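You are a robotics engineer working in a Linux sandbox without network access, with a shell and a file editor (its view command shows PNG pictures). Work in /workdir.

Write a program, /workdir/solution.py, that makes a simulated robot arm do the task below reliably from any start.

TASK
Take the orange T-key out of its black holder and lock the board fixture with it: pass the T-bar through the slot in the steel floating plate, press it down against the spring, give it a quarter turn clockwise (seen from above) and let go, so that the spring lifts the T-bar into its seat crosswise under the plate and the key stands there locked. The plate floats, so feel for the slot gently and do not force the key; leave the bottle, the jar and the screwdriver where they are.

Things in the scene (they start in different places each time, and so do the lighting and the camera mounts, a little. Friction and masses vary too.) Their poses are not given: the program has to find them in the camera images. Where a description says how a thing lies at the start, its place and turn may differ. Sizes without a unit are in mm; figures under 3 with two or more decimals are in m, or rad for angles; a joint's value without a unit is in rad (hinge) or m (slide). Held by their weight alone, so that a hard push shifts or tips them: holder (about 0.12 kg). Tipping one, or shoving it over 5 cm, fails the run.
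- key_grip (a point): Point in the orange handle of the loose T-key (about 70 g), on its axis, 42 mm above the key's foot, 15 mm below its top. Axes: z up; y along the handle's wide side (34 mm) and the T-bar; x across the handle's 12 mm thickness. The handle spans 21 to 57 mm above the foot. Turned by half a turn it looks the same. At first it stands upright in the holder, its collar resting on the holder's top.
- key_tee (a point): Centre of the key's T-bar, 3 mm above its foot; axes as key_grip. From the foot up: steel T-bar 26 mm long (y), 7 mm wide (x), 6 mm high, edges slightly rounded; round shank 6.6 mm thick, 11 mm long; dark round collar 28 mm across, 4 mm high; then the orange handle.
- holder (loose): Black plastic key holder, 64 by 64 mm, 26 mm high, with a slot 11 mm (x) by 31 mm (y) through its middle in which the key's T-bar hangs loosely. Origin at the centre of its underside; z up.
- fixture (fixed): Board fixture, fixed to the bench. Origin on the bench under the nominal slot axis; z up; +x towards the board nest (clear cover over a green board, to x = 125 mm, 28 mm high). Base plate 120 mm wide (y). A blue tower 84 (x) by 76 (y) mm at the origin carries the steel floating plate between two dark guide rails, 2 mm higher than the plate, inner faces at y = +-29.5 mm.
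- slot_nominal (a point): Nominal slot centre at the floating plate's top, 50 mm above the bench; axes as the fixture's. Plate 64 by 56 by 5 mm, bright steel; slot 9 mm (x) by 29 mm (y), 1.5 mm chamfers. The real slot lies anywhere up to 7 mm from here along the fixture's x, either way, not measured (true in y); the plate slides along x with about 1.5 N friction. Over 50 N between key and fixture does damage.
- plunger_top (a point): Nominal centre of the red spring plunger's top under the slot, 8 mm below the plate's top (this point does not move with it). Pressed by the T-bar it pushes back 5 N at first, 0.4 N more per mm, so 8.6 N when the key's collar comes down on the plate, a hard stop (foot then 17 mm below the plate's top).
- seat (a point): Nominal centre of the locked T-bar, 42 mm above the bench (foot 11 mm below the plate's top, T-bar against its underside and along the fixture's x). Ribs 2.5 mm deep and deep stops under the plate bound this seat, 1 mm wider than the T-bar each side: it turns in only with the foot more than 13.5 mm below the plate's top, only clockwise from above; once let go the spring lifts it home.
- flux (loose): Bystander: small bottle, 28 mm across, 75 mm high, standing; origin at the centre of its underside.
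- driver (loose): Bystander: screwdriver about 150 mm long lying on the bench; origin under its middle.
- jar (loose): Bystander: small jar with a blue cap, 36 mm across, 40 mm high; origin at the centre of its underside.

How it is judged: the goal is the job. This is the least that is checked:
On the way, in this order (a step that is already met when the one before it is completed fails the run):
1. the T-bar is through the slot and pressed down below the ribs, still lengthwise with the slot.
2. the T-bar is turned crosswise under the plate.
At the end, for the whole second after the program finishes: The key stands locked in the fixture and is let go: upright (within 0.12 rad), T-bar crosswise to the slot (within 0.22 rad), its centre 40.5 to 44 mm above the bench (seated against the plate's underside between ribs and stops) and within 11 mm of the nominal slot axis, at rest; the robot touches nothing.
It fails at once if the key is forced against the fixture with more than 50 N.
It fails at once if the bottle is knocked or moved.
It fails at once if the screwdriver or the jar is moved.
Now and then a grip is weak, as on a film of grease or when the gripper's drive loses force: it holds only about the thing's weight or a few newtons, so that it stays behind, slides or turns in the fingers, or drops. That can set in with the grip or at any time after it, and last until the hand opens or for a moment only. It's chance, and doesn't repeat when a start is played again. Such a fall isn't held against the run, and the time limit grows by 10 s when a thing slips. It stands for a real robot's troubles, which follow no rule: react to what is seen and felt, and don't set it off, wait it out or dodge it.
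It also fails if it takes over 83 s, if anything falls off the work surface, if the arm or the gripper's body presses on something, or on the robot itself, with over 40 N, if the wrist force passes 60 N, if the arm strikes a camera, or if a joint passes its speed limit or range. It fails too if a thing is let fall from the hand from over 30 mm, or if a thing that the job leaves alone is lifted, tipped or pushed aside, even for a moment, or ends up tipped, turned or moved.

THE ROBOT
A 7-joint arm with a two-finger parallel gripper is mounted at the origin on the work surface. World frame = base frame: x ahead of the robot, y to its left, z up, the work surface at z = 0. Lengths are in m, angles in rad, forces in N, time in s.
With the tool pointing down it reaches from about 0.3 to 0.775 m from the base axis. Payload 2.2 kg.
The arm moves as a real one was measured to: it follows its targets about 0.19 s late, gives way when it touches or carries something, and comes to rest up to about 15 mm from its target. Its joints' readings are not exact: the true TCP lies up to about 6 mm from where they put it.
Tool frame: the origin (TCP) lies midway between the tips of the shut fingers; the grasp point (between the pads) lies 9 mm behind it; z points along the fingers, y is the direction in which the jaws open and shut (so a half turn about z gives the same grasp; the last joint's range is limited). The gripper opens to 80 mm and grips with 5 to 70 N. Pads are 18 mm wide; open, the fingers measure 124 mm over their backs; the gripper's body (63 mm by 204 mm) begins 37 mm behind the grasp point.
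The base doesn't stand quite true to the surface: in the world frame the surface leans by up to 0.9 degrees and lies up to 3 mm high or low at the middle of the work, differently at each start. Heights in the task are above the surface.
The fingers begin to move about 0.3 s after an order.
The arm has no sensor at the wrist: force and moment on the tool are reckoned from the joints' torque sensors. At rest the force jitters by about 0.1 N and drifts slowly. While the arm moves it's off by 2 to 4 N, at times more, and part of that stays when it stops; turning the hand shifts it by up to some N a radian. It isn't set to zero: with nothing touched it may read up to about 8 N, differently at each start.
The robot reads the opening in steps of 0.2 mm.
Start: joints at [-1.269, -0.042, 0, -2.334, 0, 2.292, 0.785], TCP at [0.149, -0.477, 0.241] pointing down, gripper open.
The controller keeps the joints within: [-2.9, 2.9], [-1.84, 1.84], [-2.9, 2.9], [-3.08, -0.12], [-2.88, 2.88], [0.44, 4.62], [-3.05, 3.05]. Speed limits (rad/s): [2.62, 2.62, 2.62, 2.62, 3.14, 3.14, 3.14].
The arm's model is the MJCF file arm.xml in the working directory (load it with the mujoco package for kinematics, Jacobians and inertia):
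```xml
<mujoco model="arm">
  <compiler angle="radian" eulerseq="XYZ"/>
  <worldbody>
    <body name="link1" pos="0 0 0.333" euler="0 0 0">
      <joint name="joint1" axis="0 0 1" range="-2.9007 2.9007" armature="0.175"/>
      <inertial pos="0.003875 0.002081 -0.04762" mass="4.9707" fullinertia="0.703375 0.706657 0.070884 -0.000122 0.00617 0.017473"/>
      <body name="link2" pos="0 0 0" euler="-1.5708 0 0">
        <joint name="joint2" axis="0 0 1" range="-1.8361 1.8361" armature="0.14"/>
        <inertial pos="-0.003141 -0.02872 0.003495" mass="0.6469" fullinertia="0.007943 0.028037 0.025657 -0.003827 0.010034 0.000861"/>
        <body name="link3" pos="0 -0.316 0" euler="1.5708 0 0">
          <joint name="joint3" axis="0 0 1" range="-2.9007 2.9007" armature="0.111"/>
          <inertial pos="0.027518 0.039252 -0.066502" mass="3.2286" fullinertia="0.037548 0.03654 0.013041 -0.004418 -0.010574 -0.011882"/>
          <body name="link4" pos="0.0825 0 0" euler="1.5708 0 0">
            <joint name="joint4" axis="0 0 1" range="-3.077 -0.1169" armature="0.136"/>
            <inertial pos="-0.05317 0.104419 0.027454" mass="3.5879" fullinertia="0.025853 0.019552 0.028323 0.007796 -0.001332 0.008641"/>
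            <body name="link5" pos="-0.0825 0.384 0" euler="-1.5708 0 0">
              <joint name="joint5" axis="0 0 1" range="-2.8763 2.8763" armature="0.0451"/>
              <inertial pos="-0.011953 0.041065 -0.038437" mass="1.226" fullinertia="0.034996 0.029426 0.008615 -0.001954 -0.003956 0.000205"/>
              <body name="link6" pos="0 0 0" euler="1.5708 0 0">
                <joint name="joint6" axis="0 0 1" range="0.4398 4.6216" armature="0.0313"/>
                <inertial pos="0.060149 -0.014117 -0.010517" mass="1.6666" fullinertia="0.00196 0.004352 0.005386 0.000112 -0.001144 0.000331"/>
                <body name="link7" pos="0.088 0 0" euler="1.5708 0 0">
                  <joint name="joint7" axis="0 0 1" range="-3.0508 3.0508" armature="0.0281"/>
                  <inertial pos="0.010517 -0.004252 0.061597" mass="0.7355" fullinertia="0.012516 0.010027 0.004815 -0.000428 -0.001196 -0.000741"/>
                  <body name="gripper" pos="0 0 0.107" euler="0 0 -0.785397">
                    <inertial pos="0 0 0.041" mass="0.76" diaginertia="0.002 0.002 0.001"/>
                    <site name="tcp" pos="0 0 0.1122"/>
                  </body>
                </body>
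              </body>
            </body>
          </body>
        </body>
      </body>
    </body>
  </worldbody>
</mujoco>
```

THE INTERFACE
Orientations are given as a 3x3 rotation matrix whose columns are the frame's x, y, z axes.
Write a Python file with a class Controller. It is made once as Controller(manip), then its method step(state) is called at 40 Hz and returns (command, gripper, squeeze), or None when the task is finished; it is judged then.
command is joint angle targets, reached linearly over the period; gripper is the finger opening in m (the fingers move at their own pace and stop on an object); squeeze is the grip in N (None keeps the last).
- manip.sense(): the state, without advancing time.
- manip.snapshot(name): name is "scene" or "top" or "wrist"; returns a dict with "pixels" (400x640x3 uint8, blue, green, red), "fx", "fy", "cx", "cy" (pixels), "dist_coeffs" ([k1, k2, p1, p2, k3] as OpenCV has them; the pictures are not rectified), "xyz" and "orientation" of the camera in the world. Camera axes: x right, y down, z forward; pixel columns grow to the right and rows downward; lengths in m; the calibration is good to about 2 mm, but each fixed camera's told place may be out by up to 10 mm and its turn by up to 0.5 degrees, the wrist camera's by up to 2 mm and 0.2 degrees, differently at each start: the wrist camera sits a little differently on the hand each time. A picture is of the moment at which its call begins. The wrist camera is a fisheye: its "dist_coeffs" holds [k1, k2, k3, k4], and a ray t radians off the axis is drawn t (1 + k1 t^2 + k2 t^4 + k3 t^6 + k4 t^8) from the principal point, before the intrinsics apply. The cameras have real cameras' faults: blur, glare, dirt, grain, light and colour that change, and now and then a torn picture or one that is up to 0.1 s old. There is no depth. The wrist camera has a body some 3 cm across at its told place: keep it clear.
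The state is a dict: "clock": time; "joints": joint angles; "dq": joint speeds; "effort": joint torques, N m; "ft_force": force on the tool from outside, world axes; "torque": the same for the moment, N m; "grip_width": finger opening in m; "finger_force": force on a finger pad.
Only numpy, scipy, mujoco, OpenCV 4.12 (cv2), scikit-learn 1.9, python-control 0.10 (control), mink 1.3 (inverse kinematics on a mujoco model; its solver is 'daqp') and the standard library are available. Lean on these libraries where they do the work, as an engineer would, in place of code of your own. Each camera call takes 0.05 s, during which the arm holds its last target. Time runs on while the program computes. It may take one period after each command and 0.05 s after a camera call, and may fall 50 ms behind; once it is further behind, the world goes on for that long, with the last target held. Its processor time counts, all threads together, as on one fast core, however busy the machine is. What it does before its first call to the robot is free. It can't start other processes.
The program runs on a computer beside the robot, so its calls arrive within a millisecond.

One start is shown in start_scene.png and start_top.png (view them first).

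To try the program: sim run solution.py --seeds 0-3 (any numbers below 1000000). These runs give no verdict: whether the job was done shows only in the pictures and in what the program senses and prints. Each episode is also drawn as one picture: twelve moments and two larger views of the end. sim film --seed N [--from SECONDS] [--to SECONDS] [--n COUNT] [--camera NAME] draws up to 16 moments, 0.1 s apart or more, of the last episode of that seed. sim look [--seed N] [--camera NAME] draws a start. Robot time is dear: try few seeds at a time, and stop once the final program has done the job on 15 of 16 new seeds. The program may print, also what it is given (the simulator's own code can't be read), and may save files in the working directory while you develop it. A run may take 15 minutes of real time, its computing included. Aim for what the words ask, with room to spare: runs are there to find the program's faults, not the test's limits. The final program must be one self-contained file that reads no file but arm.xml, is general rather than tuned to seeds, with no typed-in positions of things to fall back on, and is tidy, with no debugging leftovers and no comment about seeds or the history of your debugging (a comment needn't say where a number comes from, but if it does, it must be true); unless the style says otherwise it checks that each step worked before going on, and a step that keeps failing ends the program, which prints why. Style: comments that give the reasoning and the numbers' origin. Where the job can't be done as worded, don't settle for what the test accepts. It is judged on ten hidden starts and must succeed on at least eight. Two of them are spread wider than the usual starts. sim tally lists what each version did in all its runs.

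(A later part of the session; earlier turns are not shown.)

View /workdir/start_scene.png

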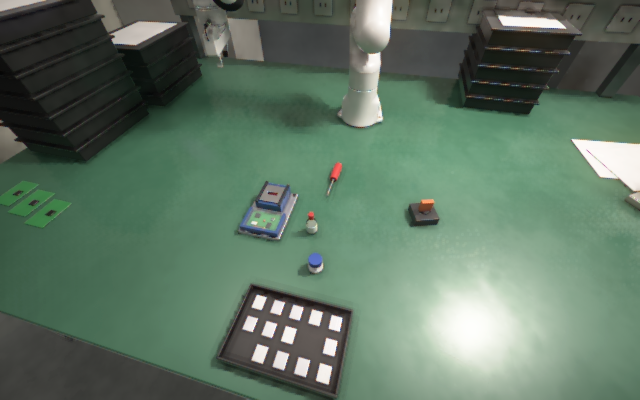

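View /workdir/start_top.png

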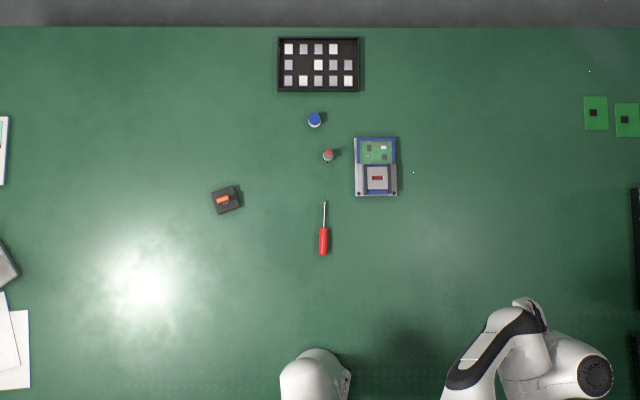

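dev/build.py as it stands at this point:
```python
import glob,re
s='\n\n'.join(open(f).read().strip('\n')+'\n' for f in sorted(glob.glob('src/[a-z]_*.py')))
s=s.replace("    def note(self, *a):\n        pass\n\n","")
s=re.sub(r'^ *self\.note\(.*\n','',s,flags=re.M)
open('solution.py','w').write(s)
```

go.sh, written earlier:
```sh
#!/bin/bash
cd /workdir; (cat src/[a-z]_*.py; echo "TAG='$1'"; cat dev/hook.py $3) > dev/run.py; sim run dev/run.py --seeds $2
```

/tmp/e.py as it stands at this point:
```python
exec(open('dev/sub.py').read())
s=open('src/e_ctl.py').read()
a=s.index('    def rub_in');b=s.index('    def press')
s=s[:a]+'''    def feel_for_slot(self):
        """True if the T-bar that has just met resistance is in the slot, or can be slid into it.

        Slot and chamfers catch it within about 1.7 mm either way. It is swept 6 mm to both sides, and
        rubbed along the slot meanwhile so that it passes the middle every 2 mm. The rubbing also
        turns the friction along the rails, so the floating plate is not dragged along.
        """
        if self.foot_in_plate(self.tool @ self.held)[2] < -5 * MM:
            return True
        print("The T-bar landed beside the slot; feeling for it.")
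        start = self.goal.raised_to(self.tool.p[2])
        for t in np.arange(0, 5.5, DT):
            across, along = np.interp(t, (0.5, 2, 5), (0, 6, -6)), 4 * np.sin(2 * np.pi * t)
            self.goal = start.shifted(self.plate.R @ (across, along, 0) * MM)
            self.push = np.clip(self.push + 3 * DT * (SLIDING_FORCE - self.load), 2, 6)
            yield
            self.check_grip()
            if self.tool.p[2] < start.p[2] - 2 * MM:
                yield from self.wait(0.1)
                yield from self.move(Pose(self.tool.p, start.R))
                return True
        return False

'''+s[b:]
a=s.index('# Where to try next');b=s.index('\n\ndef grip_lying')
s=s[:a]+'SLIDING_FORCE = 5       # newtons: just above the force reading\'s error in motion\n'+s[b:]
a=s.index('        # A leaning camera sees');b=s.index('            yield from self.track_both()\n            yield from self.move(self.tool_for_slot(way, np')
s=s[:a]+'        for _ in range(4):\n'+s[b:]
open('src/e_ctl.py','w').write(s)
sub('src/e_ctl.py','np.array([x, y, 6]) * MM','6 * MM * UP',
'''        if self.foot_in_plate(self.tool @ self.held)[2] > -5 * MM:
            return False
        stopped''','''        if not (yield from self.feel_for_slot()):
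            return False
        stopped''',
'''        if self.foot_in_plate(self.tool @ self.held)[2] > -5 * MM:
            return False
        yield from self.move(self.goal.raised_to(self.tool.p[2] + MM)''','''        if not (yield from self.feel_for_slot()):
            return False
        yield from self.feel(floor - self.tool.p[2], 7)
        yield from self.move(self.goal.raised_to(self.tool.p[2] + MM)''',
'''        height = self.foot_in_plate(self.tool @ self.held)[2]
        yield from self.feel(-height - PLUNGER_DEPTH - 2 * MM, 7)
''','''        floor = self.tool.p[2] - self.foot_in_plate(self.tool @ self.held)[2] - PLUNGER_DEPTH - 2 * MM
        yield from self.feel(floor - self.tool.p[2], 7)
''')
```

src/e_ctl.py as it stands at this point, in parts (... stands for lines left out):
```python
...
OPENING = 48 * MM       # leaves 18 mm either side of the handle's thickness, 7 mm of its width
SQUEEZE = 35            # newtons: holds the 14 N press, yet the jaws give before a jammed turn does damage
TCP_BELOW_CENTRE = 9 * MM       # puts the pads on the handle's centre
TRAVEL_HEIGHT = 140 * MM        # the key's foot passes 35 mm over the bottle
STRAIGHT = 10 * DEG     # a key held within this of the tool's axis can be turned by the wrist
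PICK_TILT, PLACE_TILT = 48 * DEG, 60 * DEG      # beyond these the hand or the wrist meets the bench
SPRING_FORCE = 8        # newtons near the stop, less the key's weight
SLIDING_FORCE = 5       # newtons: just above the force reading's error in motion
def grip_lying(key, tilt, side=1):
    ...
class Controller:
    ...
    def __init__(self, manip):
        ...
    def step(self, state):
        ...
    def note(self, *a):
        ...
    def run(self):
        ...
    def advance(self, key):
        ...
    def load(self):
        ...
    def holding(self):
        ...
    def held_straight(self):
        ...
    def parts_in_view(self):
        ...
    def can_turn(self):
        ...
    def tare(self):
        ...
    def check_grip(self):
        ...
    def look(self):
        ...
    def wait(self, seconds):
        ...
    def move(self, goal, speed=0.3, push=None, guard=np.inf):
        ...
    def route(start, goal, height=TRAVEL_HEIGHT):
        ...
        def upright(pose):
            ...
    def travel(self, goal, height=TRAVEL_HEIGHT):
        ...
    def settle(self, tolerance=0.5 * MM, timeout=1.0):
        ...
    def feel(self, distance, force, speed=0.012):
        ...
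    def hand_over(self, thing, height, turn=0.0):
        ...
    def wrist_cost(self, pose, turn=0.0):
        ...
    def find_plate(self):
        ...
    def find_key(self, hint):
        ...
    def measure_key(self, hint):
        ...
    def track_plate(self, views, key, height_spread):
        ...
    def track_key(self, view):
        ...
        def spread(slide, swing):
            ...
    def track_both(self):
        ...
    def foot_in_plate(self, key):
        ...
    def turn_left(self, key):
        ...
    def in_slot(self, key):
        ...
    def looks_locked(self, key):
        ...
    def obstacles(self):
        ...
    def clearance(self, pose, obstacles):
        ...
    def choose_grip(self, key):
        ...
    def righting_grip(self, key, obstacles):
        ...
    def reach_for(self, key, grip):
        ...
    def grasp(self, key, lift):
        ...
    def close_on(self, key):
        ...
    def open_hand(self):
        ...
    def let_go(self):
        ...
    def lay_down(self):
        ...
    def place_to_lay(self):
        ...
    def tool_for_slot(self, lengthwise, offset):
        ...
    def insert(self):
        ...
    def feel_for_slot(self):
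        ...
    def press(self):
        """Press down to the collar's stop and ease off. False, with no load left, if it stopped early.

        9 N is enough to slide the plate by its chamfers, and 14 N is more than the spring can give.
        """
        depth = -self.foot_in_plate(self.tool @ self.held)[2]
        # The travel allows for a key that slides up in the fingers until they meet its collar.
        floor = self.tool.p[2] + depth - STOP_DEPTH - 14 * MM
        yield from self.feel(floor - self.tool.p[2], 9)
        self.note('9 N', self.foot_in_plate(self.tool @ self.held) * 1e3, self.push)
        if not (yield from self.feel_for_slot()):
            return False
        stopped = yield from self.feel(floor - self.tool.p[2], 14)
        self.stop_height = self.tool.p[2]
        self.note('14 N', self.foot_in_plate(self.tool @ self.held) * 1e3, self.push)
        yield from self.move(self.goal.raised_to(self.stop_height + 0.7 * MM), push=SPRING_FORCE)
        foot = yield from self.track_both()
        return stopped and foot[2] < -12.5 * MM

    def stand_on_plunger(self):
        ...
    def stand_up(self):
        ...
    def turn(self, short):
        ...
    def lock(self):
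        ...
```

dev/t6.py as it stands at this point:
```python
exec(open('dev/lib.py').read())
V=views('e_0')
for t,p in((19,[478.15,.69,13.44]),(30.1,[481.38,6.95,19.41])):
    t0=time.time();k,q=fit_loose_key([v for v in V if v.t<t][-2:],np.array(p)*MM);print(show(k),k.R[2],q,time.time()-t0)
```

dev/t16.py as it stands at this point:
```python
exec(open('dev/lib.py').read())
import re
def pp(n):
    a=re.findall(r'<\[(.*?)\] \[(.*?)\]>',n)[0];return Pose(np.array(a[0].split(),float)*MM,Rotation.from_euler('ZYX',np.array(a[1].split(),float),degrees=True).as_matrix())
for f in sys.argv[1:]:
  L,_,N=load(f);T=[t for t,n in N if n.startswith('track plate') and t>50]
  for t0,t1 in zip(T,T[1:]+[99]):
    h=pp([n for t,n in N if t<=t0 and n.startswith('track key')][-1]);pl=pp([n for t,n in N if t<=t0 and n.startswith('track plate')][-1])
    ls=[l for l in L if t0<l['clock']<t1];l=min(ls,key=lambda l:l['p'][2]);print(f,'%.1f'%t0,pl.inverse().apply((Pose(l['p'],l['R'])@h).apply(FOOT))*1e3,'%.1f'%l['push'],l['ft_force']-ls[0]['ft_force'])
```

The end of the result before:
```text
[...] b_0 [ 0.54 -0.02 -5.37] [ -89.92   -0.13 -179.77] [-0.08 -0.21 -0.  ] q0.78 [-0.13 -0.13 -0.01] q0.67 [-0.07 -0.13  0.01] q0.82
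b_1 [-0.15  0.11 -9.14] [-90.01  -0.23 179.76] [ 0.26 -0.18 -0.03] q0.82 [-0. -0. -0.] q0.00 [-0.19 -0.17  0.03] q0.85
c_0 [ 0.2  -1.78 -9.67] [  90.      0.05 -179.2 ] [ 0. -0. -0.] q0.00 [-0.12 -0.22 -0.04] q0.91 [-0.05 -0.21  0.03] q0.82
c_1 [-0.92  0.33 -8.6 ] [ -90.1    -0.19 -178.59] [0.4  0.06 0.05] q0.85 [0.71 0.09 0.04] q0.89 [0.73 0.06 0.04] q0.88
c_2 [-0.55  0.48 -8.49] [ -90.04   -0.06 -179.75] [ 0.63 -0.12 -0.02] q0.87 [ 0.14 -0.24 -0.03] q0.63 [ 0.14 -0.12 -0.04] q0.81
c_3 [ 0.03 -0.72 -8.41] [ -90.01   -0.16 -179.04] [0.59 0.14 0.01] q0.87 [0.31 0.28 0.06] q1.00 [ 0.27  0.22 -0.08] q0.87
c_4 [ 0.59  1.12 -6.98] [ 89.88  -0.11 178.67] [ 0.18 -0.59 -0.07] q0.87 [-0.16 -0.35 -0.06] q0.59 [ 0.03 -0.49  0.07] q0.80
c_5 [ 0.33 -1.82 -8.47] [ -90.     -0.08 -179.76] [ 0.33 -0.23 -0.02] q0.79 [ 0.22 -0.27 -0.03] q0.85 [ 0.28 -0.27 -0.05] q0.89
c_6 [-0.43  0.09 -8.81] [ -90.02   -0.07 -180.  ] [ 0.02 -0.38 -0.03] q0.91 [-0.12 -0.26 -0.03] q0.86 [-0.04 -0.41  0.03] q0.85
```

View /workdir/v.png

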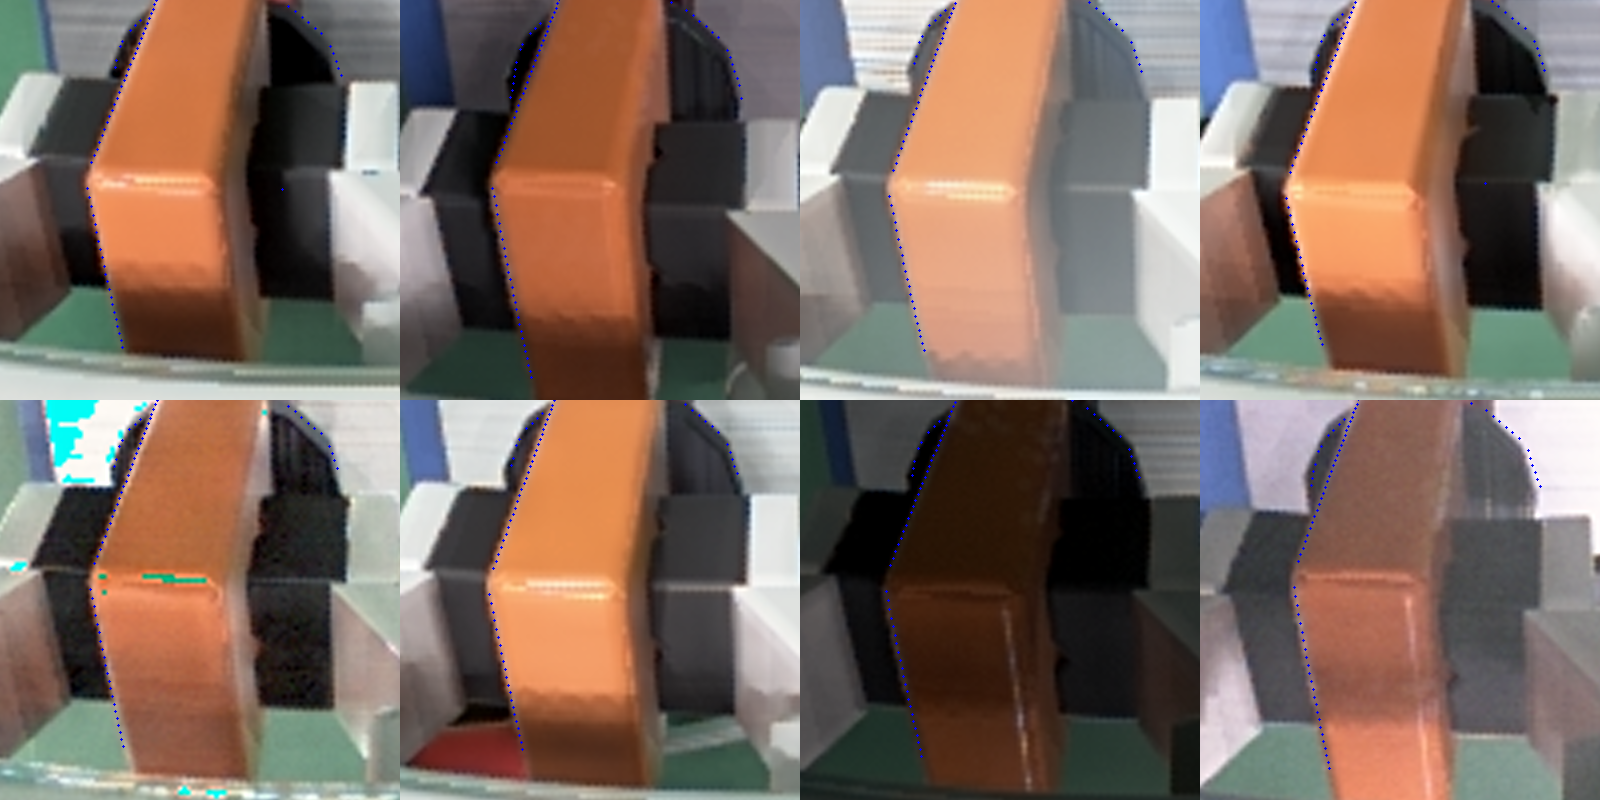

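```bash
cd /workdir; cat > /tmp/e.py <<'E'
exec(open('dev/sub.py').read())
sub('src/e_ctl.py','''        start = self.goal.raised_to(self.tool.p[2])
        for t in np.arange(0, 5.5, DT):
            across, along = np.interp(t, (0.5, 2, 5), (0, 6, -6)), 4 * np.sin(2 * np.pi * t)
''','''        start = self.goal.raised_to(self.tool.p[2])
        yield from self.move(start)
        for t in np.arange(0, 5.4, DT):
            across, along = np.interp(t, (0.6, 2.2, 5.4), (0, 6, -6)), 6.5 * np.sin(2 * np.pi * t / 1.2)
''','''        Slot and chamfers catch it within about 1.7 mm either way. It is swept 6 mm to both sides, and
        rubbed along the slot meanwhile so that it passes the middle every 2 mm. The rubbing also
        turns the friction along the rails, so the floating plate is not dragged along.
''','''        Slot and chamfers catch it within about 1.7 mm either way (measured). It is swept 6 mm to both
        sides and meanwhile rubbed along the slot, passing the middle every 2.3 mm; friction lets it follow
        about half of that stroke. The rubbing turns the drag along the rails, so the plate mostly stays.
''','''        """Press down to the collar's stop and ease off. False, with no load left, if it stopped early.

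        9 N is enough to slide the plate by its chamfers, and 14 N is more than the spring can give.
''','''        """Press down to the collar's stop and ease off. False if it stopped early.

        It goes through the slot with 9 N at most, and only then on to 14 N, more than the spring can give.
''')
E
python /tmp/e.py; sed -i 's/\[(2.5,0).*(5,0)\]/[(2.5,0),(0,4),(0,-4),(3,3),(-5,-3),(-3,3)]/' dev/cap.py; dev/go.sh capd 44 dev/cap.py | grep -v landed | cut -c1-170; echo "MODES=['miss','rib','drop','drop']" > dev/modes.py;  dev/go.sh l 45-48 "dev/inj.py dev/modes.py" 2>&1 | grep -v "tilt\|track key" | cut -c1-150
```

```text
seed 44: ran (59.52 s, 0.89 s of it while the program computed)
  peaks (forces smoothed over 0.04 s; joint_speed as a share of its limit): {'wrist_N': 11.99, 'joint_speed': 0.65}
  printed:
    data/capd_0.pkl
    28 (2.5, 0) True 5.4 [ 2.77  0.1  -0.33] [-2.35 -2.02 -8.47] plate moved [-1.56  0.24  0.31]
    32 (0, 4) True 1.9 [ 0.06  3.72 -1.12] [-0.52  0.1  -8.3 ] plate moved [-0.32  0.24  0.23]
    36 (0, -4) True 1.1 [-0.38 -3.88 -0.82] [-1.16  0.57 -8.58] plate moved [-0.5  -0.18  0.17]
    45 (3, 3) True 5.5 [ 3.7   2.64 -0.88] [-1.82 -0.74 -8.52] plate moved [-2.04  0.3   0.06]
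    52 (-5, -3) True 2.9 [-4.94 -3.25 -0.96] [-1.08 -2.82 -8.66] plate moved [-0.54  0.03 -0.04]
    58 (-3, 3) True 3.0 [-2.98  2.69 -0.7 ] [ 0.82 -0.92 -7.86] plate moved [ 0.07 -0.13  0.04]
    Giving up: test over.
seed 44 drawn, picture: /workdir/pics/film_48_44.png
1 run
seed 45: stopped at 83.00 s: out of time (83.0 s, 4.62 s of it while the program computed)
  peaks (forces smoothed over 0.04 s; joint_speed as a share of its limit): {'wrist_N': 17.34, 'joint_speed': 0.68}
  printed:
    data/l_3.pkl
    MODE drop
    3.4 plate1 0.653 <[ 570.44 -202.57   50.42] [-165.74   -0.05    0.01]> 1
    4.8 plate2 <[ 571.56 -202.15   49.33] [-165.66   -0.2     0.7 ]> 0.7407
    8.6 key [585.22 148.53  52.  ] <[585.03 148.69  49.21] [ 8.03  1.33 -1.19]> 1
    11.6 closed <[ 0.06 -0.2  -8.63] [ 89.99  -1.31 178.82]> 0.01172 34.99
    11.6 held <[ 0.1  -0.09 -8.6 ] [ 89.98  -0.03 178.86]> 1
    drop at 14.657822560834312
    Setback: the key has left the fingers.
    20.4 key [ 600.48 -327.11    2.42] <[ 601.32 -328.49    7.18] [2.4  2.43 2.04]> 0.4222
    20.4 loose <[ 598.   -327.37   10.91] [-29.7   76.93 177.4 ]> 0.9917
    20.4 rooms [    7.34     7.34    10.      10.      -3.07    -3.07 -1000.   -1000.      -8.91    -8.91]
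    25.1 relook [-1.44  1.41 -2.25] 0.6894
    28.3 closed <[ 1.62 -0.66 -4.1 ] [ -0.02 -56.95   0.04]> 0.03373 35.19
    28.3 held <[ 1.22 -1.01 -5.5 ] [  0.28 -57.86   0.07]> 0.5294
    42.2 key [ 599.19 -401.52   13.1 ] <[ 597.47 -407.99   -2.64] [-97.7    6.91  -0.33]> 0.587
    42.2 loose <[ 599.99 -400.29   11.72] [  74.31   77.7  -177.29]> 0.98
    47.1 relook [-0.52  3.14 -0.07] 0.7586
    50.3 closed <[-4.59 -0.13 -4.83] [-179.92  -54.25  179.93]> 0.03353 35
    50.3 held <[-7.51 -0.78 -0.24] [-179.9   -52.69  179.48]> 0.6348
    52.3 slot rooms {0: np.float64(0.012909030266634945), 3.141592653589793: np.float64(0.012064710373835946)}
    59.4 track plate <[ 570.82 -203.32   53.74] [-165.7    -0.34    0.83]> 0.9222 key in plate <[-1.27 -0.22 44.51] [ 0.05  0.69 -0.78]>
    The T-bar landed beside the slot; feeling for it.
    64.6 track plate <[ 571.47 -202.78   53.79] [-165.66   -0.47    0.93]> 0.8844 key in plate <[ 2.05  3.09 28.63] [-0.01  0.34 -0.96]>
    71.6 key [ 572.97 -205.21   83.13] <[ 573.25 -204.55   77.98] [-165.8    -0.24   -0.67]> 0.8604
    71.6 track plate <[ 571.56 -201.39   52.92] [-165.7    -0.47    0.93]> 0.9733 key in plate <[-0.65  3.89 25.01] [-0.1   0.23 -1.6 ]>
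    74.7 closed <[ 0.18 -0.11 -8.55] [-90.05   0.23 179.32]> 0.01172 34.83
    74.7 held <[-0.72 -0.48 -9.19] [-90.02  -0.15 179.38]> 1
    76.0 9 N [ -1.28   3.82 -19.81] 7.936
    76.2 14 N [ -1.2    3.73 -20.06] 11.99
    77.1 track plate <[ 571.85 -200.65   51.59] [-165.66   -0.44    0.95]> 1 key in plate <[-0.29  5.36 20.57] [-0.15  0.76 -1.47]>
    79.9 track plate <[ 571.94 -201.03   51.22] [-165.66   -0.45    0.95]> 1 key in plate <[ 0.23 -0.44 21.01] [-77.95  -0.63  -0.94]>
seed 46: stopped at 83.00 s: out of time (83.0 s, 4.37 s of it while the program computed)
  peaks (forces smoothed over 0.04 s; joint_speed as a share of its limit): {'wrist_N': 16.25, 'joint_speed': 0.66}
  printed:
    data/l_2.pkl
    MODE drop
    3.3 plate1 0.6715 <[ 440.3 -303.2   51.5] [5.65 0.07 0.03]> 1
    4.7 plate2 <[ 442.23 -302.91   50.16] [ 5.81  0.36 -0.91]> 0.7392
    8.8 key [600.91 262.78  46.15] <[600.43 262.71  44.77] [32.87  1.71 -1.8 ]> 0.9469
    11.8 closed <[ 0.21 -0.2  -8.52] [ 90.07  -1.69 178.26]> 0.01172 34.99
    11.8 held <[ 0.32  0.05 -8.52] [ 89.92  -0.04 178.48]> 1
    drop at 15.111110803413723
    Setback: the key has left the fingers.
    21.3 key [ 409.34 -177.88    0.75] <[ 405.45 -177.38   -5.59] [-8.82  0.19 -5.06]> 0.5567
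    21.3 loose <[ 409.01 -176.82   11.45] [ -15.6    77.5  -179.37]> 0.9845
    21.3 rooms [   -2.49    -2.49    -6.02    -6.02    10.   -1000.      -9.33    -9.33 -1000.   -1000.  ]
    26.9 relook [ 7.51 -0.21  0.45] 0.7127
    29.0 closed <[-1.81 -0.03 -4.91] [ 179.71  -82.48 -179.74]> 0.03373 34.98
    29.0 held <[-3.23 -0.32 -2.57] [-179.59  -82.75  179.6 ]> 0.7301
    44.7 key [452.74 102.48   6.83] <[454.62  99.59 -10.02] [-15.51  -2.3   -5.17]> 0.4763
    44.7 loose <[452.81 102.15   8.96] [159.93  77.47 176.86]> 0.8679
    49.8 relook [-3.7  -4.29 -1.13] 0.7469
    52.9 closed <[-4.65 -0.4  -4.76] [-179.94  -54.48  179.91]> 0.03373 34.97
    52.9 held <[-4.26 -0.32 -4.87] [-179.83  -54.98  179.92]> 0.6726
    55.0 slot rooms {0: np.float64(0.011966101584091499), 3.141592653589793: np.float64(0.01190889260142524)}
    65.2 track plate <[ 441.56 -302.46   48.07] [ 5.72  0.33 -0.91]> 0.8641 key in plate <[-0.46 -0.94 50.89] [0.13 1.62 1.26]>
    69.9 track plate <[ 439.93 -301.34   48.1 ] [ 5.68  0.29 -0.87]> 0.7168 key in plate <[ 2.46 -1.98 30.8 ] [ 0.04 -1.48  0.42]>
    77.0 key [ 440.4  -303.25   85.4 ] <[ 440.65 -302.58   81.47] [ 4.29  1.07 -1.2 ]> 0.8148
    77.0 track plate <[ 441.28 -302.14   53.29] [ 5.68  0.28 -0.88]> 0.9837 key in plate <[-0.81 -0.8  28.17] [-1.38  0.81 -0.31]>
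    80.1 closed <[-0.03 -0.24 -8.7 ] [ 90.01  -1.06 178.8 ]> 0.01192 34.64
    80.1 held <[-0.85 -0.19 -9.2 ] [ 89.98   0.2  178.65]> 0.9451
    81.6 9 N [ -0.14  -2.13 -19.62] 7.807
    81.9 14 N [ -0.12  -2.1  -19.65] 10.52
    82.7 track plate <[ 441.31 -301.67   52.55] [ 5.79  0.28 -0.9 ]> 0.8181 key in plate <[-0.64 -2.05 20.27] [-1.48 -0.63 -0.47]>
seed 47: ran (37.78 s, 0.96 s of it while the program computed)
  peaks (forces smoothed over 0.04 s; joint_speed as a share of its limit): {'wrist_N': 17.65, 'joint_speed': 0.6}
  printed:
    data/l_1.pkl
    MODE rib
    2.9 plate1 0.6613 <[ 585.78 -198.29   46.58] [-18.11  -0.07  -0.28]> 1
    4.2 plate2 <[ 586.14 -198.42   45.24] [-17.99  -0.1   -1.05]> 0.9774
    8.1 key [579.35 136.63  45.08] <[579.22 136.73  42.57] [16.75  0.48 -1.34]> 0.9578
    11.1 closed <[ 0.1  -0.23 -8.68] [ 89.99  -0.47 178.68]> 0.01172 35
    11.1 held <[-0.02 -0.39 -8.91] [ 90.05   0.11 178.8 ]> 0.9865
    17.0 track plate <[ 586.09 -198.26   45.69] [-18.05  -0.1   -1.06]> 0.9937 key in plate <[ 0.04 -0.77 48.16] [0.06 0.09 1.05]>
    21.4 9 N [ -0.31   0.45 -16.28] 7.887
    21.8 14 N [ -0.21   0.48 -16.33] 11.63
    22.7 track plate <[ 585.92 -197.54   45.95] [-18.06  -0.1   -1.05]> 1 key in plate <[ 0.27 -0.78 22.63] [ 0.   -0.02  0.99]>
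    25.0 track plate <[ 585.73 -198.12   46.52] [-18.08  -0.11  -1.05]> 0.8243 key in plate <[ 0.76 -1.15 22.45] [-77.96   0.89  -0.24]>
    26.9 rise 4.36 True -1.788
    The T-bar caught on a rib.
    28.1 9 N [  0.25   0.61 -16.68] 10.08
    28.6 14 N [  0.19   0.61 -16.76] 14.19
    29.4 track plate <[ 585.66 -198.37   46.84] [-18.09  -0.12  -1.05]> 0.875 key in plate <[ 0.42  0.15 21.99] [-80.93   1.09  -0.29]>
    31.8 rise 6.434 True -1.619
    36.3 key [ 586.41 -198.37   77.57] <[ 586.57 -198.45   74.58] [-107.82   -0.69   -0.21]> 0.942
    36.3 track plate <[ 587.12 -200.14   46.88] [-18.12  -0.16  -1.05]> 1 key in plate <[-0.98  0.93 27.73] [-89.69   0.36  -0.36]>
    36.3 locked? 11.27 0.5053 0.3037
    The key is locked.
seed 48: ran (39.68 s, 0.96 s of it while the program computed)
  peaks (forces smoothed over 0.04 s; joint_speed as a share of its limit): {'wrist_N': 11.64, 'joint_speed': 0.63}
  printed:
    data/l_0.pkl
    MODE miss
    3.1 plate1 0.7471 <[ 584.32 -101.33   46.24] [ 8.86 -0.09 -0.01]> 1
    4.5 plate2 <[ 585.   -101.1    45.72] [ 9.02  0.21 -0.84]> 0.8656
    8.4 key [430.41 229.39  45.27] <[430.71 229.09  41.1 ] [175.15  -0.55   0.48]> 0.9729
    11.5 closed <[ 0.03 -0.26 -8.91] [ -90.      0.54 -179.52]> 0.01172 34.99
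    11.5 held <[ 0.38 -1.09 -9.17] [ -89.94   -0.14 -179.57]> 1
    17.4 track plate <[ 585.2  -101.28   46.1 ] [ 8.97  0.2  -0.85]> 0.9937 key in plate <[-0.32 -0.31 48.29] [180.     0.18  -0.81]>
    19.5 9 N [ 6.16 -0.36  0.51] 6.931
    The T-bar landed beside the slot; feeling for it.
    27.3 14 N [ -1.42   4.86 -16.52] 7.23
    28.2 track plate <[ 583.91 -100.99   46.22] [ 9.03  0.22 -0.85]> 1 key in plate <[-0.32  3.62 22.45] [-179.98    0.22   -0.89]>
    31.0 track plate <[ 584.02 -101.69   46.71] [ 9.    0.21 -0.85]> 1 key in plate <[ 1.07  1.34 22.23] [102.11  -0.8   -0.21]>
    33.4 rise 6.323 True -1.87
    38.2 key [ 585.27 -101.14   79.32] <[ 585.47 -101.23   75.49] [98.4  -0.31  1.36]> 0.9144
    38.2 track plate <[ 587.04 -102.96   46.02] [ 8.94  0.23 -0.9 ]> 0.8963 key in plate <[-1.4   1.49 29.5 ] [89.46 -1.22  1.14]>
    38.2 locked? 9.488 1.669 -0.5343
    The key is locked.
seed 45 drawn, picture: /workdir/pics/film_52_45.png
seed 46 drawn, picture: /workdir/pics/film_52_46.png
seed 47 drawn, picture: /workdir/pics/film_52_47.png
seed 48 drawn, picture: /workdir/pics/film_52_48.png
4 run
```

```bash
cd /workdir; python dev/build.py; python -m py_compile solution.py; awk 'length>120{print FNR": "length}' solution.py; sed -n '/^# -* the job/,/^class Controller/p' solution.py | head -16; sed -n '/def insert/,/def stand_up/p' solution.py; sim run solution.py --seeds 100-103
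```

```text
# ---------------------------------------------------------------- the job

OPENING = 48 * MM       # leaves 18 mm either side of the handle's thickness, 7 mm of its width
SQUEEZE = 35            # newtons: holds the 14 N press, yet the jaws give before a jammed turn does damage
TCP_BELOW_CENTRE = 9 * MM       # puts the pads on the handle's centre
TRAVEL_HEIGHT = 140 * MM        # the key's foot passes 35 mm over the bottle
STRAIGHT = 10 * DEG     # a key held within this of the tool's axis can be turned by the wrist
PICK_TILT, PLACE_TILT = 48 * DEG, 60 * DEG      # beyond these the hand or the wrist meets the bench
SPRING_FORCE = 8        # newtons near the stop, less the key's weight
SLIDING_FORCE = 5       # newtons: just above the force reading's error in motion


def grip_lying(key, tilt, side=1):
    """The tool pose that grips a lying key across its most level axis, pointing `tilt` towards its foot.

    With `side` 1 the camera is on the foot's side, which is the upper side when the hand leans.
    def insert(self):
        """Pass the T-bar through the slot: down to the stop if held straight, else onto the plunger."""
        hover = 10 * MM * UP
        if self.held_straight:
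            way = min((0, np.pi), key=lambda way: self.wrist_cost(self.tool_for_slot(way, hover), np.pi / 2))
        else:
            obstacles = self.obstacles()
            rooms = {way: self.clearance(self.tool_for_slot(way, -hover), obstacles) for way in (0, np.pi)}
            way = max(rooms, key=rooms.get)
            if rooms[way] < 2 * MM:
                raise Failure("the leaning hand has no room at the fixture")
        yield from self.travel(self.tool_for_slot(way, hover).raised_to(TRAVEL_HEIGHT))
        # A key that has slid down in the fingers hangs up to 25 mm lower.
        yield from self.move(self.tool_for_slot(way, 2.5 * hover))
        self.track_key((yield from self.look()))
        self.tare()
        yield from self.move(self.tool_for_slot(way, hover), guard=12)
        for _ in range(4):
            yield from self.track_both()
            yield from self.move(self.tool_for_slot(way, 6 * MM * UP), push=0.0)
            yield from self.settle()
            self.tare()
            if (yield from (self.press() if self.held_straight else self.stand_on_plunger())):
                return
            print("The T-bar missed the slot.")
            yield from self.move(self.goal.raised_to(self.tool_for_slot(way, hover).p[2]), 0.03, push=0.0)
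        raise Failure("the T-bar does not go into the slot")

    def feel_for_slot(self):
        """True if the T-bar that has just met resistance is in the slot, or can be slid into it.

        Slot and chamfers catch it within about 1.7 mm either way (measured). It is swept 6 mm to both
        sides and meanwhile rubbed along the slot, passing the middle every 2.3 mm; friction lets it follow
        about half of that stroke. The rubbing turns the drag along the rails, so the plate mostly stays.
        """
        if self.foot_in_plate(self.tool @ self.held)[2] < -5 * MM:
            return True
        print("The T-bar landed beside the slot; feeling for it.")
        start = self.goal.raised_to(self.tool.p[2])
        yield from self.move(start)
        for t in np.arange(0, 5.4, DT):
            across, along = np.interp(t, (0.6, 2.2, 5.4), (0, 6, -6)), 6.5 * np.sin(2 * np.pi * t / 1.2)
            self.goal = start.shifted(self.plate.R @ (across, along, 0) * MM)
            self.push = np.clip(self.push + 3 * DT * (SLIDING_FORCE - self.load), 2, 6)
            yield
            self.check_grip()
            if self.tool.p[2] < start.p[2] - 2 * MM:
                yield from self.wait(0.1)
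                yield from self.move(Pose(self.tool.p, start.R))
                return True
        return False

    def press(self):
        """Press down to the collar's stop and ease off. False if it stopped early.

        It goes through the slot with 9 N at most, and only then on to 14 N, more than the spring can give.
        """
        depth = -self.foot_in_plate(self.tool @ self.held)[2]
        # The travel allows for a key that slides up in the fingers until they meet its collar.
        floor = self.tool.p[2] + depth - STOP_DEPTH - 14 * MM
        yield from self.feel(floor - self.tool.p[2], 9)
        if not (yield from self.feel_for_slot()):
            return False
        stopped = yield from self.feel(floor - self.tool.p[2], 14)
        self.stop_height = self.tool.p[2]
        yield from self.move(self.goal.raised_to(self.stop_height + 0.7 * MM), push=SPRING_FORCE)
        foot = yield from self.track_both()
        return stopped and foot[2] < -12.5 * MM

    def stand_on_plunger(self):
        """Lower the key until it rests on the plunger. False if it stopped on the plate."""
        floor = self.tool.p[2] - self.foot_in_plate(self.tool @ self.held)[2] - PLUNGER_DEPTH - 2 * MM
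        yield from self.feel(floor - self.tool.p[2], 7)
        if not (yield from self.feel_for_slot()):
            return False
        yield from self.feel(floor - self.tool.p[2], 7)
        yield from self.move(self.goal.raised_to(self.tool.p[2] + MM), push=0.0)
        return (yield from self.track_both())[2] < -4 * MM

    def stand_up(self):
seed 100: ran (34.48 s, 0.88 s of it while the program computed)
  peaks (forces smoothed over 0.04 s; joint_speed as a share of its limit): {'wrist_N': 16.66, 'joint_speed': 0.65}
  printed:
    The key is locked.
seed 101: ran (36.38 s, 0.93 s of it while the program computed)
  peaks (forces smoothed over 0.04 s; joint_speed as a share of its limit): {'wrist_N': 13.66, 'joint_speed': 0.47}
  printed:
    The key is locked.
seed 102: ran (6.06 s, 1.18 s of it while the program computed)
  peaks (forces smoothed over 0.04 s; joint_speed as a share of its limit): {'wrist_N': 1.01, 'joint_speed': 0.65}
  printed:
    Giving up: the fixture's plate cannot be found.
seed 103: ran (35.6 s, 0.92 s of it while the program computed)
  peaks (forces smoothed over 0.04 s; joint_speed as a share of its limit): {'wrist_N': 14.3, 'joint_speed': 0.47}
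  printed:
    The key is locked.
seed 100 drawn, picture: /workdir/pics/film_56_100.png
seed 101 drawn, picture: /workdir/pics/film_56_101.png
seed 102 drawn, picture: /workdir/pics/film_56_102.png
seed 103 drawn, picture: /workdir/pics/film_56_103.png
4 run
```

```bash
cd /workdir; dev/go.sh m 102 | cut -c1-150; cat > dev/t21.py <<'E'
exec(open('dev/lib.py').read())
fr=load('m_0')[1];ims=[]
for name in('top','scene'):
    v=View([x[2] for x in fr if x[0]==name]);s=survey(v);print(name,{k:show(p) for k,p in s.items()})
    im=v.pixels.astype('u1')
    for k,p in s.items(): cv2.putText(im,k[:3],v.project(p.p).astype(int),0,.4,(0,255,255))
    ims.append(im)
ims+=[v.pixels.clip(0,255).astype('u1') for v in views('m_0')]
tile(ims,2,'v.png')
E
python dev/t21.py
```

View /workdir/v.png

```text
seed 102: ran (6.02 s, 1.15 s of it while the program computed)
  peaks (forces smoothed over 0.04 s; joint_speed as a share of its limit): {'wrist_N': 1.01, 'joint_speed': 0.65}
  printed:
    data/m_0.pkl
    3.0 plate1 0.3051 <[ 423.77 -320.6    41.78] [-9.31  0.07  0.19]> 0.6668
    4.6 plate1 0.2946 <[ 426.72 -302.2    42.37] [170.8   -0.08  -0.03]> 1
    Giving up: the fixture's plate cannot be found.
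seed 102 drawn, picture: /workdir/pics/film_57_102.png
1 run
top {'fixture': '[ 438.9  -289.22   35.  ] [-8.  0.  0.]', 'driver': '[388.   8.  12.] [160.   0.   0.]', 'holder': '[555.5 324.   48. ] [30.  0.  0.]', 'jar': '[756.   4.  40.] [0. 0. 0.]', 'bottle': '[620.  -8.  70.] [0. 0. 0.]'}
scene {'fixture': '[ 420.59 -303.63   35.  ] [168.   0.   0.]', 'driver': '[372.  -4.  12.] [160.   0.   0.]', 'holder': '[531.  313.5  48. ] [60.  0.  0.]', 'jar': '[744.  -4.  40.] [0. 0. 0.]', 'bottle': '[608. -16.  70.] [0. 0. 0.]'}
```

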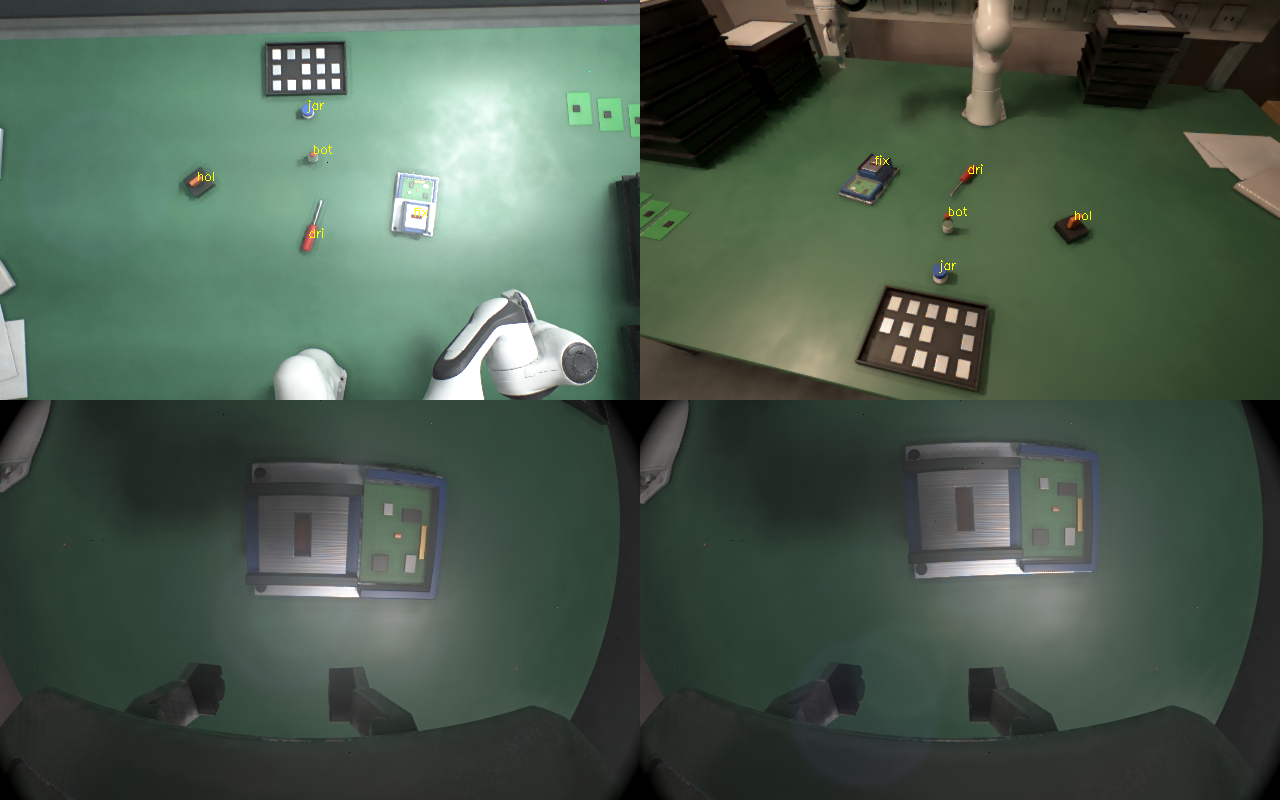

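```bash
cd /workdir; cat > dev/t22.py <<'E'
exec(open('dev/lib.py').read())
import re,glob,os
def pp(n):
    a=re.findall(r'<\[(.*?)\] \[(.*?)\]>',n)[0];return Pose(np.array(a[0].split(),float)*MM,Rotation.from_euler('ZYX',np.array(a[1].split(),float),degrees=True).as_matrix())
D=[];seen=[]
for f in sorted(glob.glob('data/*_*.pkl')):
    f=f[5:-4]
    try:
        L,fr,N=load(f)
        P=pp([n for t,n in N if n.startswith('plate2')][0]) if f!='m_0' else Pose((.4267,-.3022,.0424),turn_z(-9.2*DEG))
    except Exception: continue
    if any(np.linalg.norm(P.p-q)<.002 for q in seen): continue
    seen.append(P.p)
    w=[x for x in fr if x[0]=='wrist'][:15]
    D.append(dict(f=f,P=(P.p,P.R),top=[x[2] for x in fr if x[0]=='top'][:3],scene=[x[2] for x in fr if x[0]=='scene'][:3],w=w))
pickle.dump(D,open('dev/D.pkl','wb'));print(len(D))
E
python dev/t22.py; cat > dev/t23.py <<'E'
exec(open('dev/lib.py').read())
D=pickle.load(open('dev/D.pkl','rb'))
def V(w,i): w=w[3*i:3*i+3];return View([x[2] for x in w],A.forward(w[0][1]['joints']),w[0][1]['grip_width'])
for d in D:
    P=Pose(*d['P']);v=V(d['w'],0);rough=survey(View(d['top']))['fixture'].raised_to(PLATE_TOP)
    sc,pl=match_plan(v,PLATE_PLAN,rough.p,(.11,.11),MM,rough.yaw+np.radians(range(-15,16,3)))
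    t=time.process_time()
    G=[rough@Pose((x*MM,y*MM,0)) for x in range(-24,25,8) for y in range(-24,25,8)]
    F=[fit_pose([v],[PLATE],g,(5,5,6,.7,.7,4),(9,4)) for g in G];t=time.process_time()-t
    e=lambda p:np.linalg.norm((p.p-P.p)[:2])*1e3
    good=[q for p,q in F if e(p)<3];bad=[q for p,q in F if e(p)>5]
    s2=survey(View(d['scene']))['fixture'] if d['scene'] else rough
    print(d['f'],'rough',P.inverse().apply(rough.p)[:2]*1e3,'%.0f'%(wrap(rough.yaw-P.yaw)/DEG),'scene %.0f %.0f'%(e(s2),wrap(s2.yaw-P.yaw)/DEG),'tmpl %.2f %.0f'%(sc,e(pl)),'good',len(good),'%.2f bad %.2f t %.2f'%(max(good+[0]),max(bad),t))
E
python dev/t23.py
```

```text
36
a_0 rough [-3.17 24.29] -5 scene 25 -5 tmpl 0.75 1 good 2 1.00 bad 0.68 t 0.48
a_1 rough [4.68 9.14] -2 scene 10 -2 tmpl 0.72 0 good 4 1.00 bad 0.67 t 0.42
b_0 rough [-3.09 -0.1 ] -4 scene 10 -4 tmpl 0.70 2 good 3 1.00 bad 0.67 t 0.44
b_1 rough [ 7.95 10.2 ] 3 scene 27 3 tmpl 0.70 1 good 4 1.00 bad 0.69 t 0.41
c_0 rough [-3.27 11.16] -0 scene 27 -0 tmpl 0.72 1 good 4 1.00 bad 0.68 t 0.44
c_1 rough [ 8.94 -1.39] 2 scene 321 -46 tmpl 0.74 1 good 2 1.00 bad 0.65 t 0.46
c_2 rough [ 4.8 12.3] -5 scene 19 179 tmpl 0.80 1 good 4 1.00 bad 0.69 t 0.46
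c_3 rough [-1.81  6.29] -1 scene 5 -177 tmpl 0.74 1 good 4 1.00 bad 0.67 t 0.41
c_4 rough [-5.23 13.85] -1 scene 9 -1 tmpl 0.70 1 good 4 1.00 bad 0.70 t 0.45
c_5 rough [-6.64 11.  ] -3 scene 17 5 tmpl 0.60 1 good 4 0.99 bad 0.63 t 0.41
c_6 rough [-9.89 -9.05] -1 scene 7 -1 tmpl 0.72 1 good 4 1.00 bad 0.64 t 0.44
d_0 rough [-15.24  17.16] -2 scene 19 -2 tmpl 0.63 1 good 1 1.00 bad 0.61 t 0.40
f_0 rough [ 3.89 12.82] 3 scene 11 -5 tmpl 0.72 1 good 4 1.00 bad 0.63 t 0.42
f_1 rough [-5.82 -3.31] 2 scene 24 -6 tmpl 0.73 1 good 4 1.00 bad 0.75 t 0.45
f_2 rough [-1.99 -1.58] 1 scene 3 1 tmpl 0.66 1 good 4 1.00 bad 0.73 t 0.45
f_3 rough [-4.75 -4.33] -1 scene 5 -1 tmpl 0.64 1 good 4 1.00 bad 0.64 t 0.42
g_0 rough [10.21 -0.21] 1 scene 22 177 tmpl 0.73 1 good 2 0.96 bad 0.72 t 0.40
g_1 rough [-3.37  4.01] -5 scene 21 -173 tmpl 0.72 1 good 4 1.00 bad 0.69 t 0.46
g_2 rough [-12.79  20.4 ] 0 scene 21 0 tmpl 0.67 2 good 4 1.00 bad 0.68 t 0.44
g_3 rough [-4.88  1.18] 4 scene 15 164 tmpl 0.68 2 good 4 1.00 bad 0.69 t 0.50
g_4 rough [-0.27 -3.98] 1 scene 19 -7 tmpl 0.64 2 good 4 1.00 bad 0.70 t 0.44
g_5 rough [1.59 9.24] -5 scene 9 -5 tmpl 0.72 1 good 4 1.00 bad 0.60 t 0.43
h_0 rough [4.51 0.37] -1 scene 6 -177 tmpl 0.69 2 good 3 1.00 bad 0.63 t 0.42
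h_1 rough [-3.81 -1.52] 1 scene 12 177 tmpl 0.69 0 good 4 1.00 bad 0.66 t 0.48
h_2 rough [3.9  8.71] 2 scene 16 -6 tmpl 0.73 1 good 3 1.00 bad 0.71 t 0.51
h_3 rough [-9.48 -1.59] 4 scene 21 4 tmpl 0.62 3 good 4 1.00 bad 0.72 t 0.50
i_3 rough [-12.51 -10.04] -4 scene 15 -172 tmpl 0.75 0 good 4 1.00 bad 0.88 t 0.41
i_4 rough [-4.63 13.14] 1 scene 17 177 tmpl 0.63 1 good 4 1.00 bad 0.67 t 0.41
i_5 rough [4.45 2.67] -1 scene 8 -1 tmpl 0.66 2 good 4 1.00 bad 0.65 t 0.40
j_1 rough [1.   4.28] 0 scene 20 -8 tmpl 0.77 2 good 4 1.00 bad 0.76 t 0.45
k_1 rough [ 7.39 -0.57] 2 scene 7 2 tmpl 0.71 3 good 4 1.00 bad 0.75 t 0.46
l_0 rough [ 8.04 -6.08] -1 scene 9 -1 tmpl 0.75 2 good 2 1.00 bad 0.68 t 0.45
l_1 rough [ 3.95 16.81] 2 scene 15 2 tmpl 0.66 1 good 2 1.00 bad 0.72 t 0.48
l_2 rough [ 6.35 -3.52] 2 scene 26 -6 tmpl 0.67 1 good 2 1.00 bad 0.64 t 0.43
l_3 rough [-7.7   6.34] -2 scene 25 -18 tmpl 0.65 2 good 4 1.00 bad 0.67 t 0.44
m_0 rough [ 9.97 14.76] 1 scene 6 177 tmpl 0.30 16 good 4 1.00 bad 0.62 t 0.41
```

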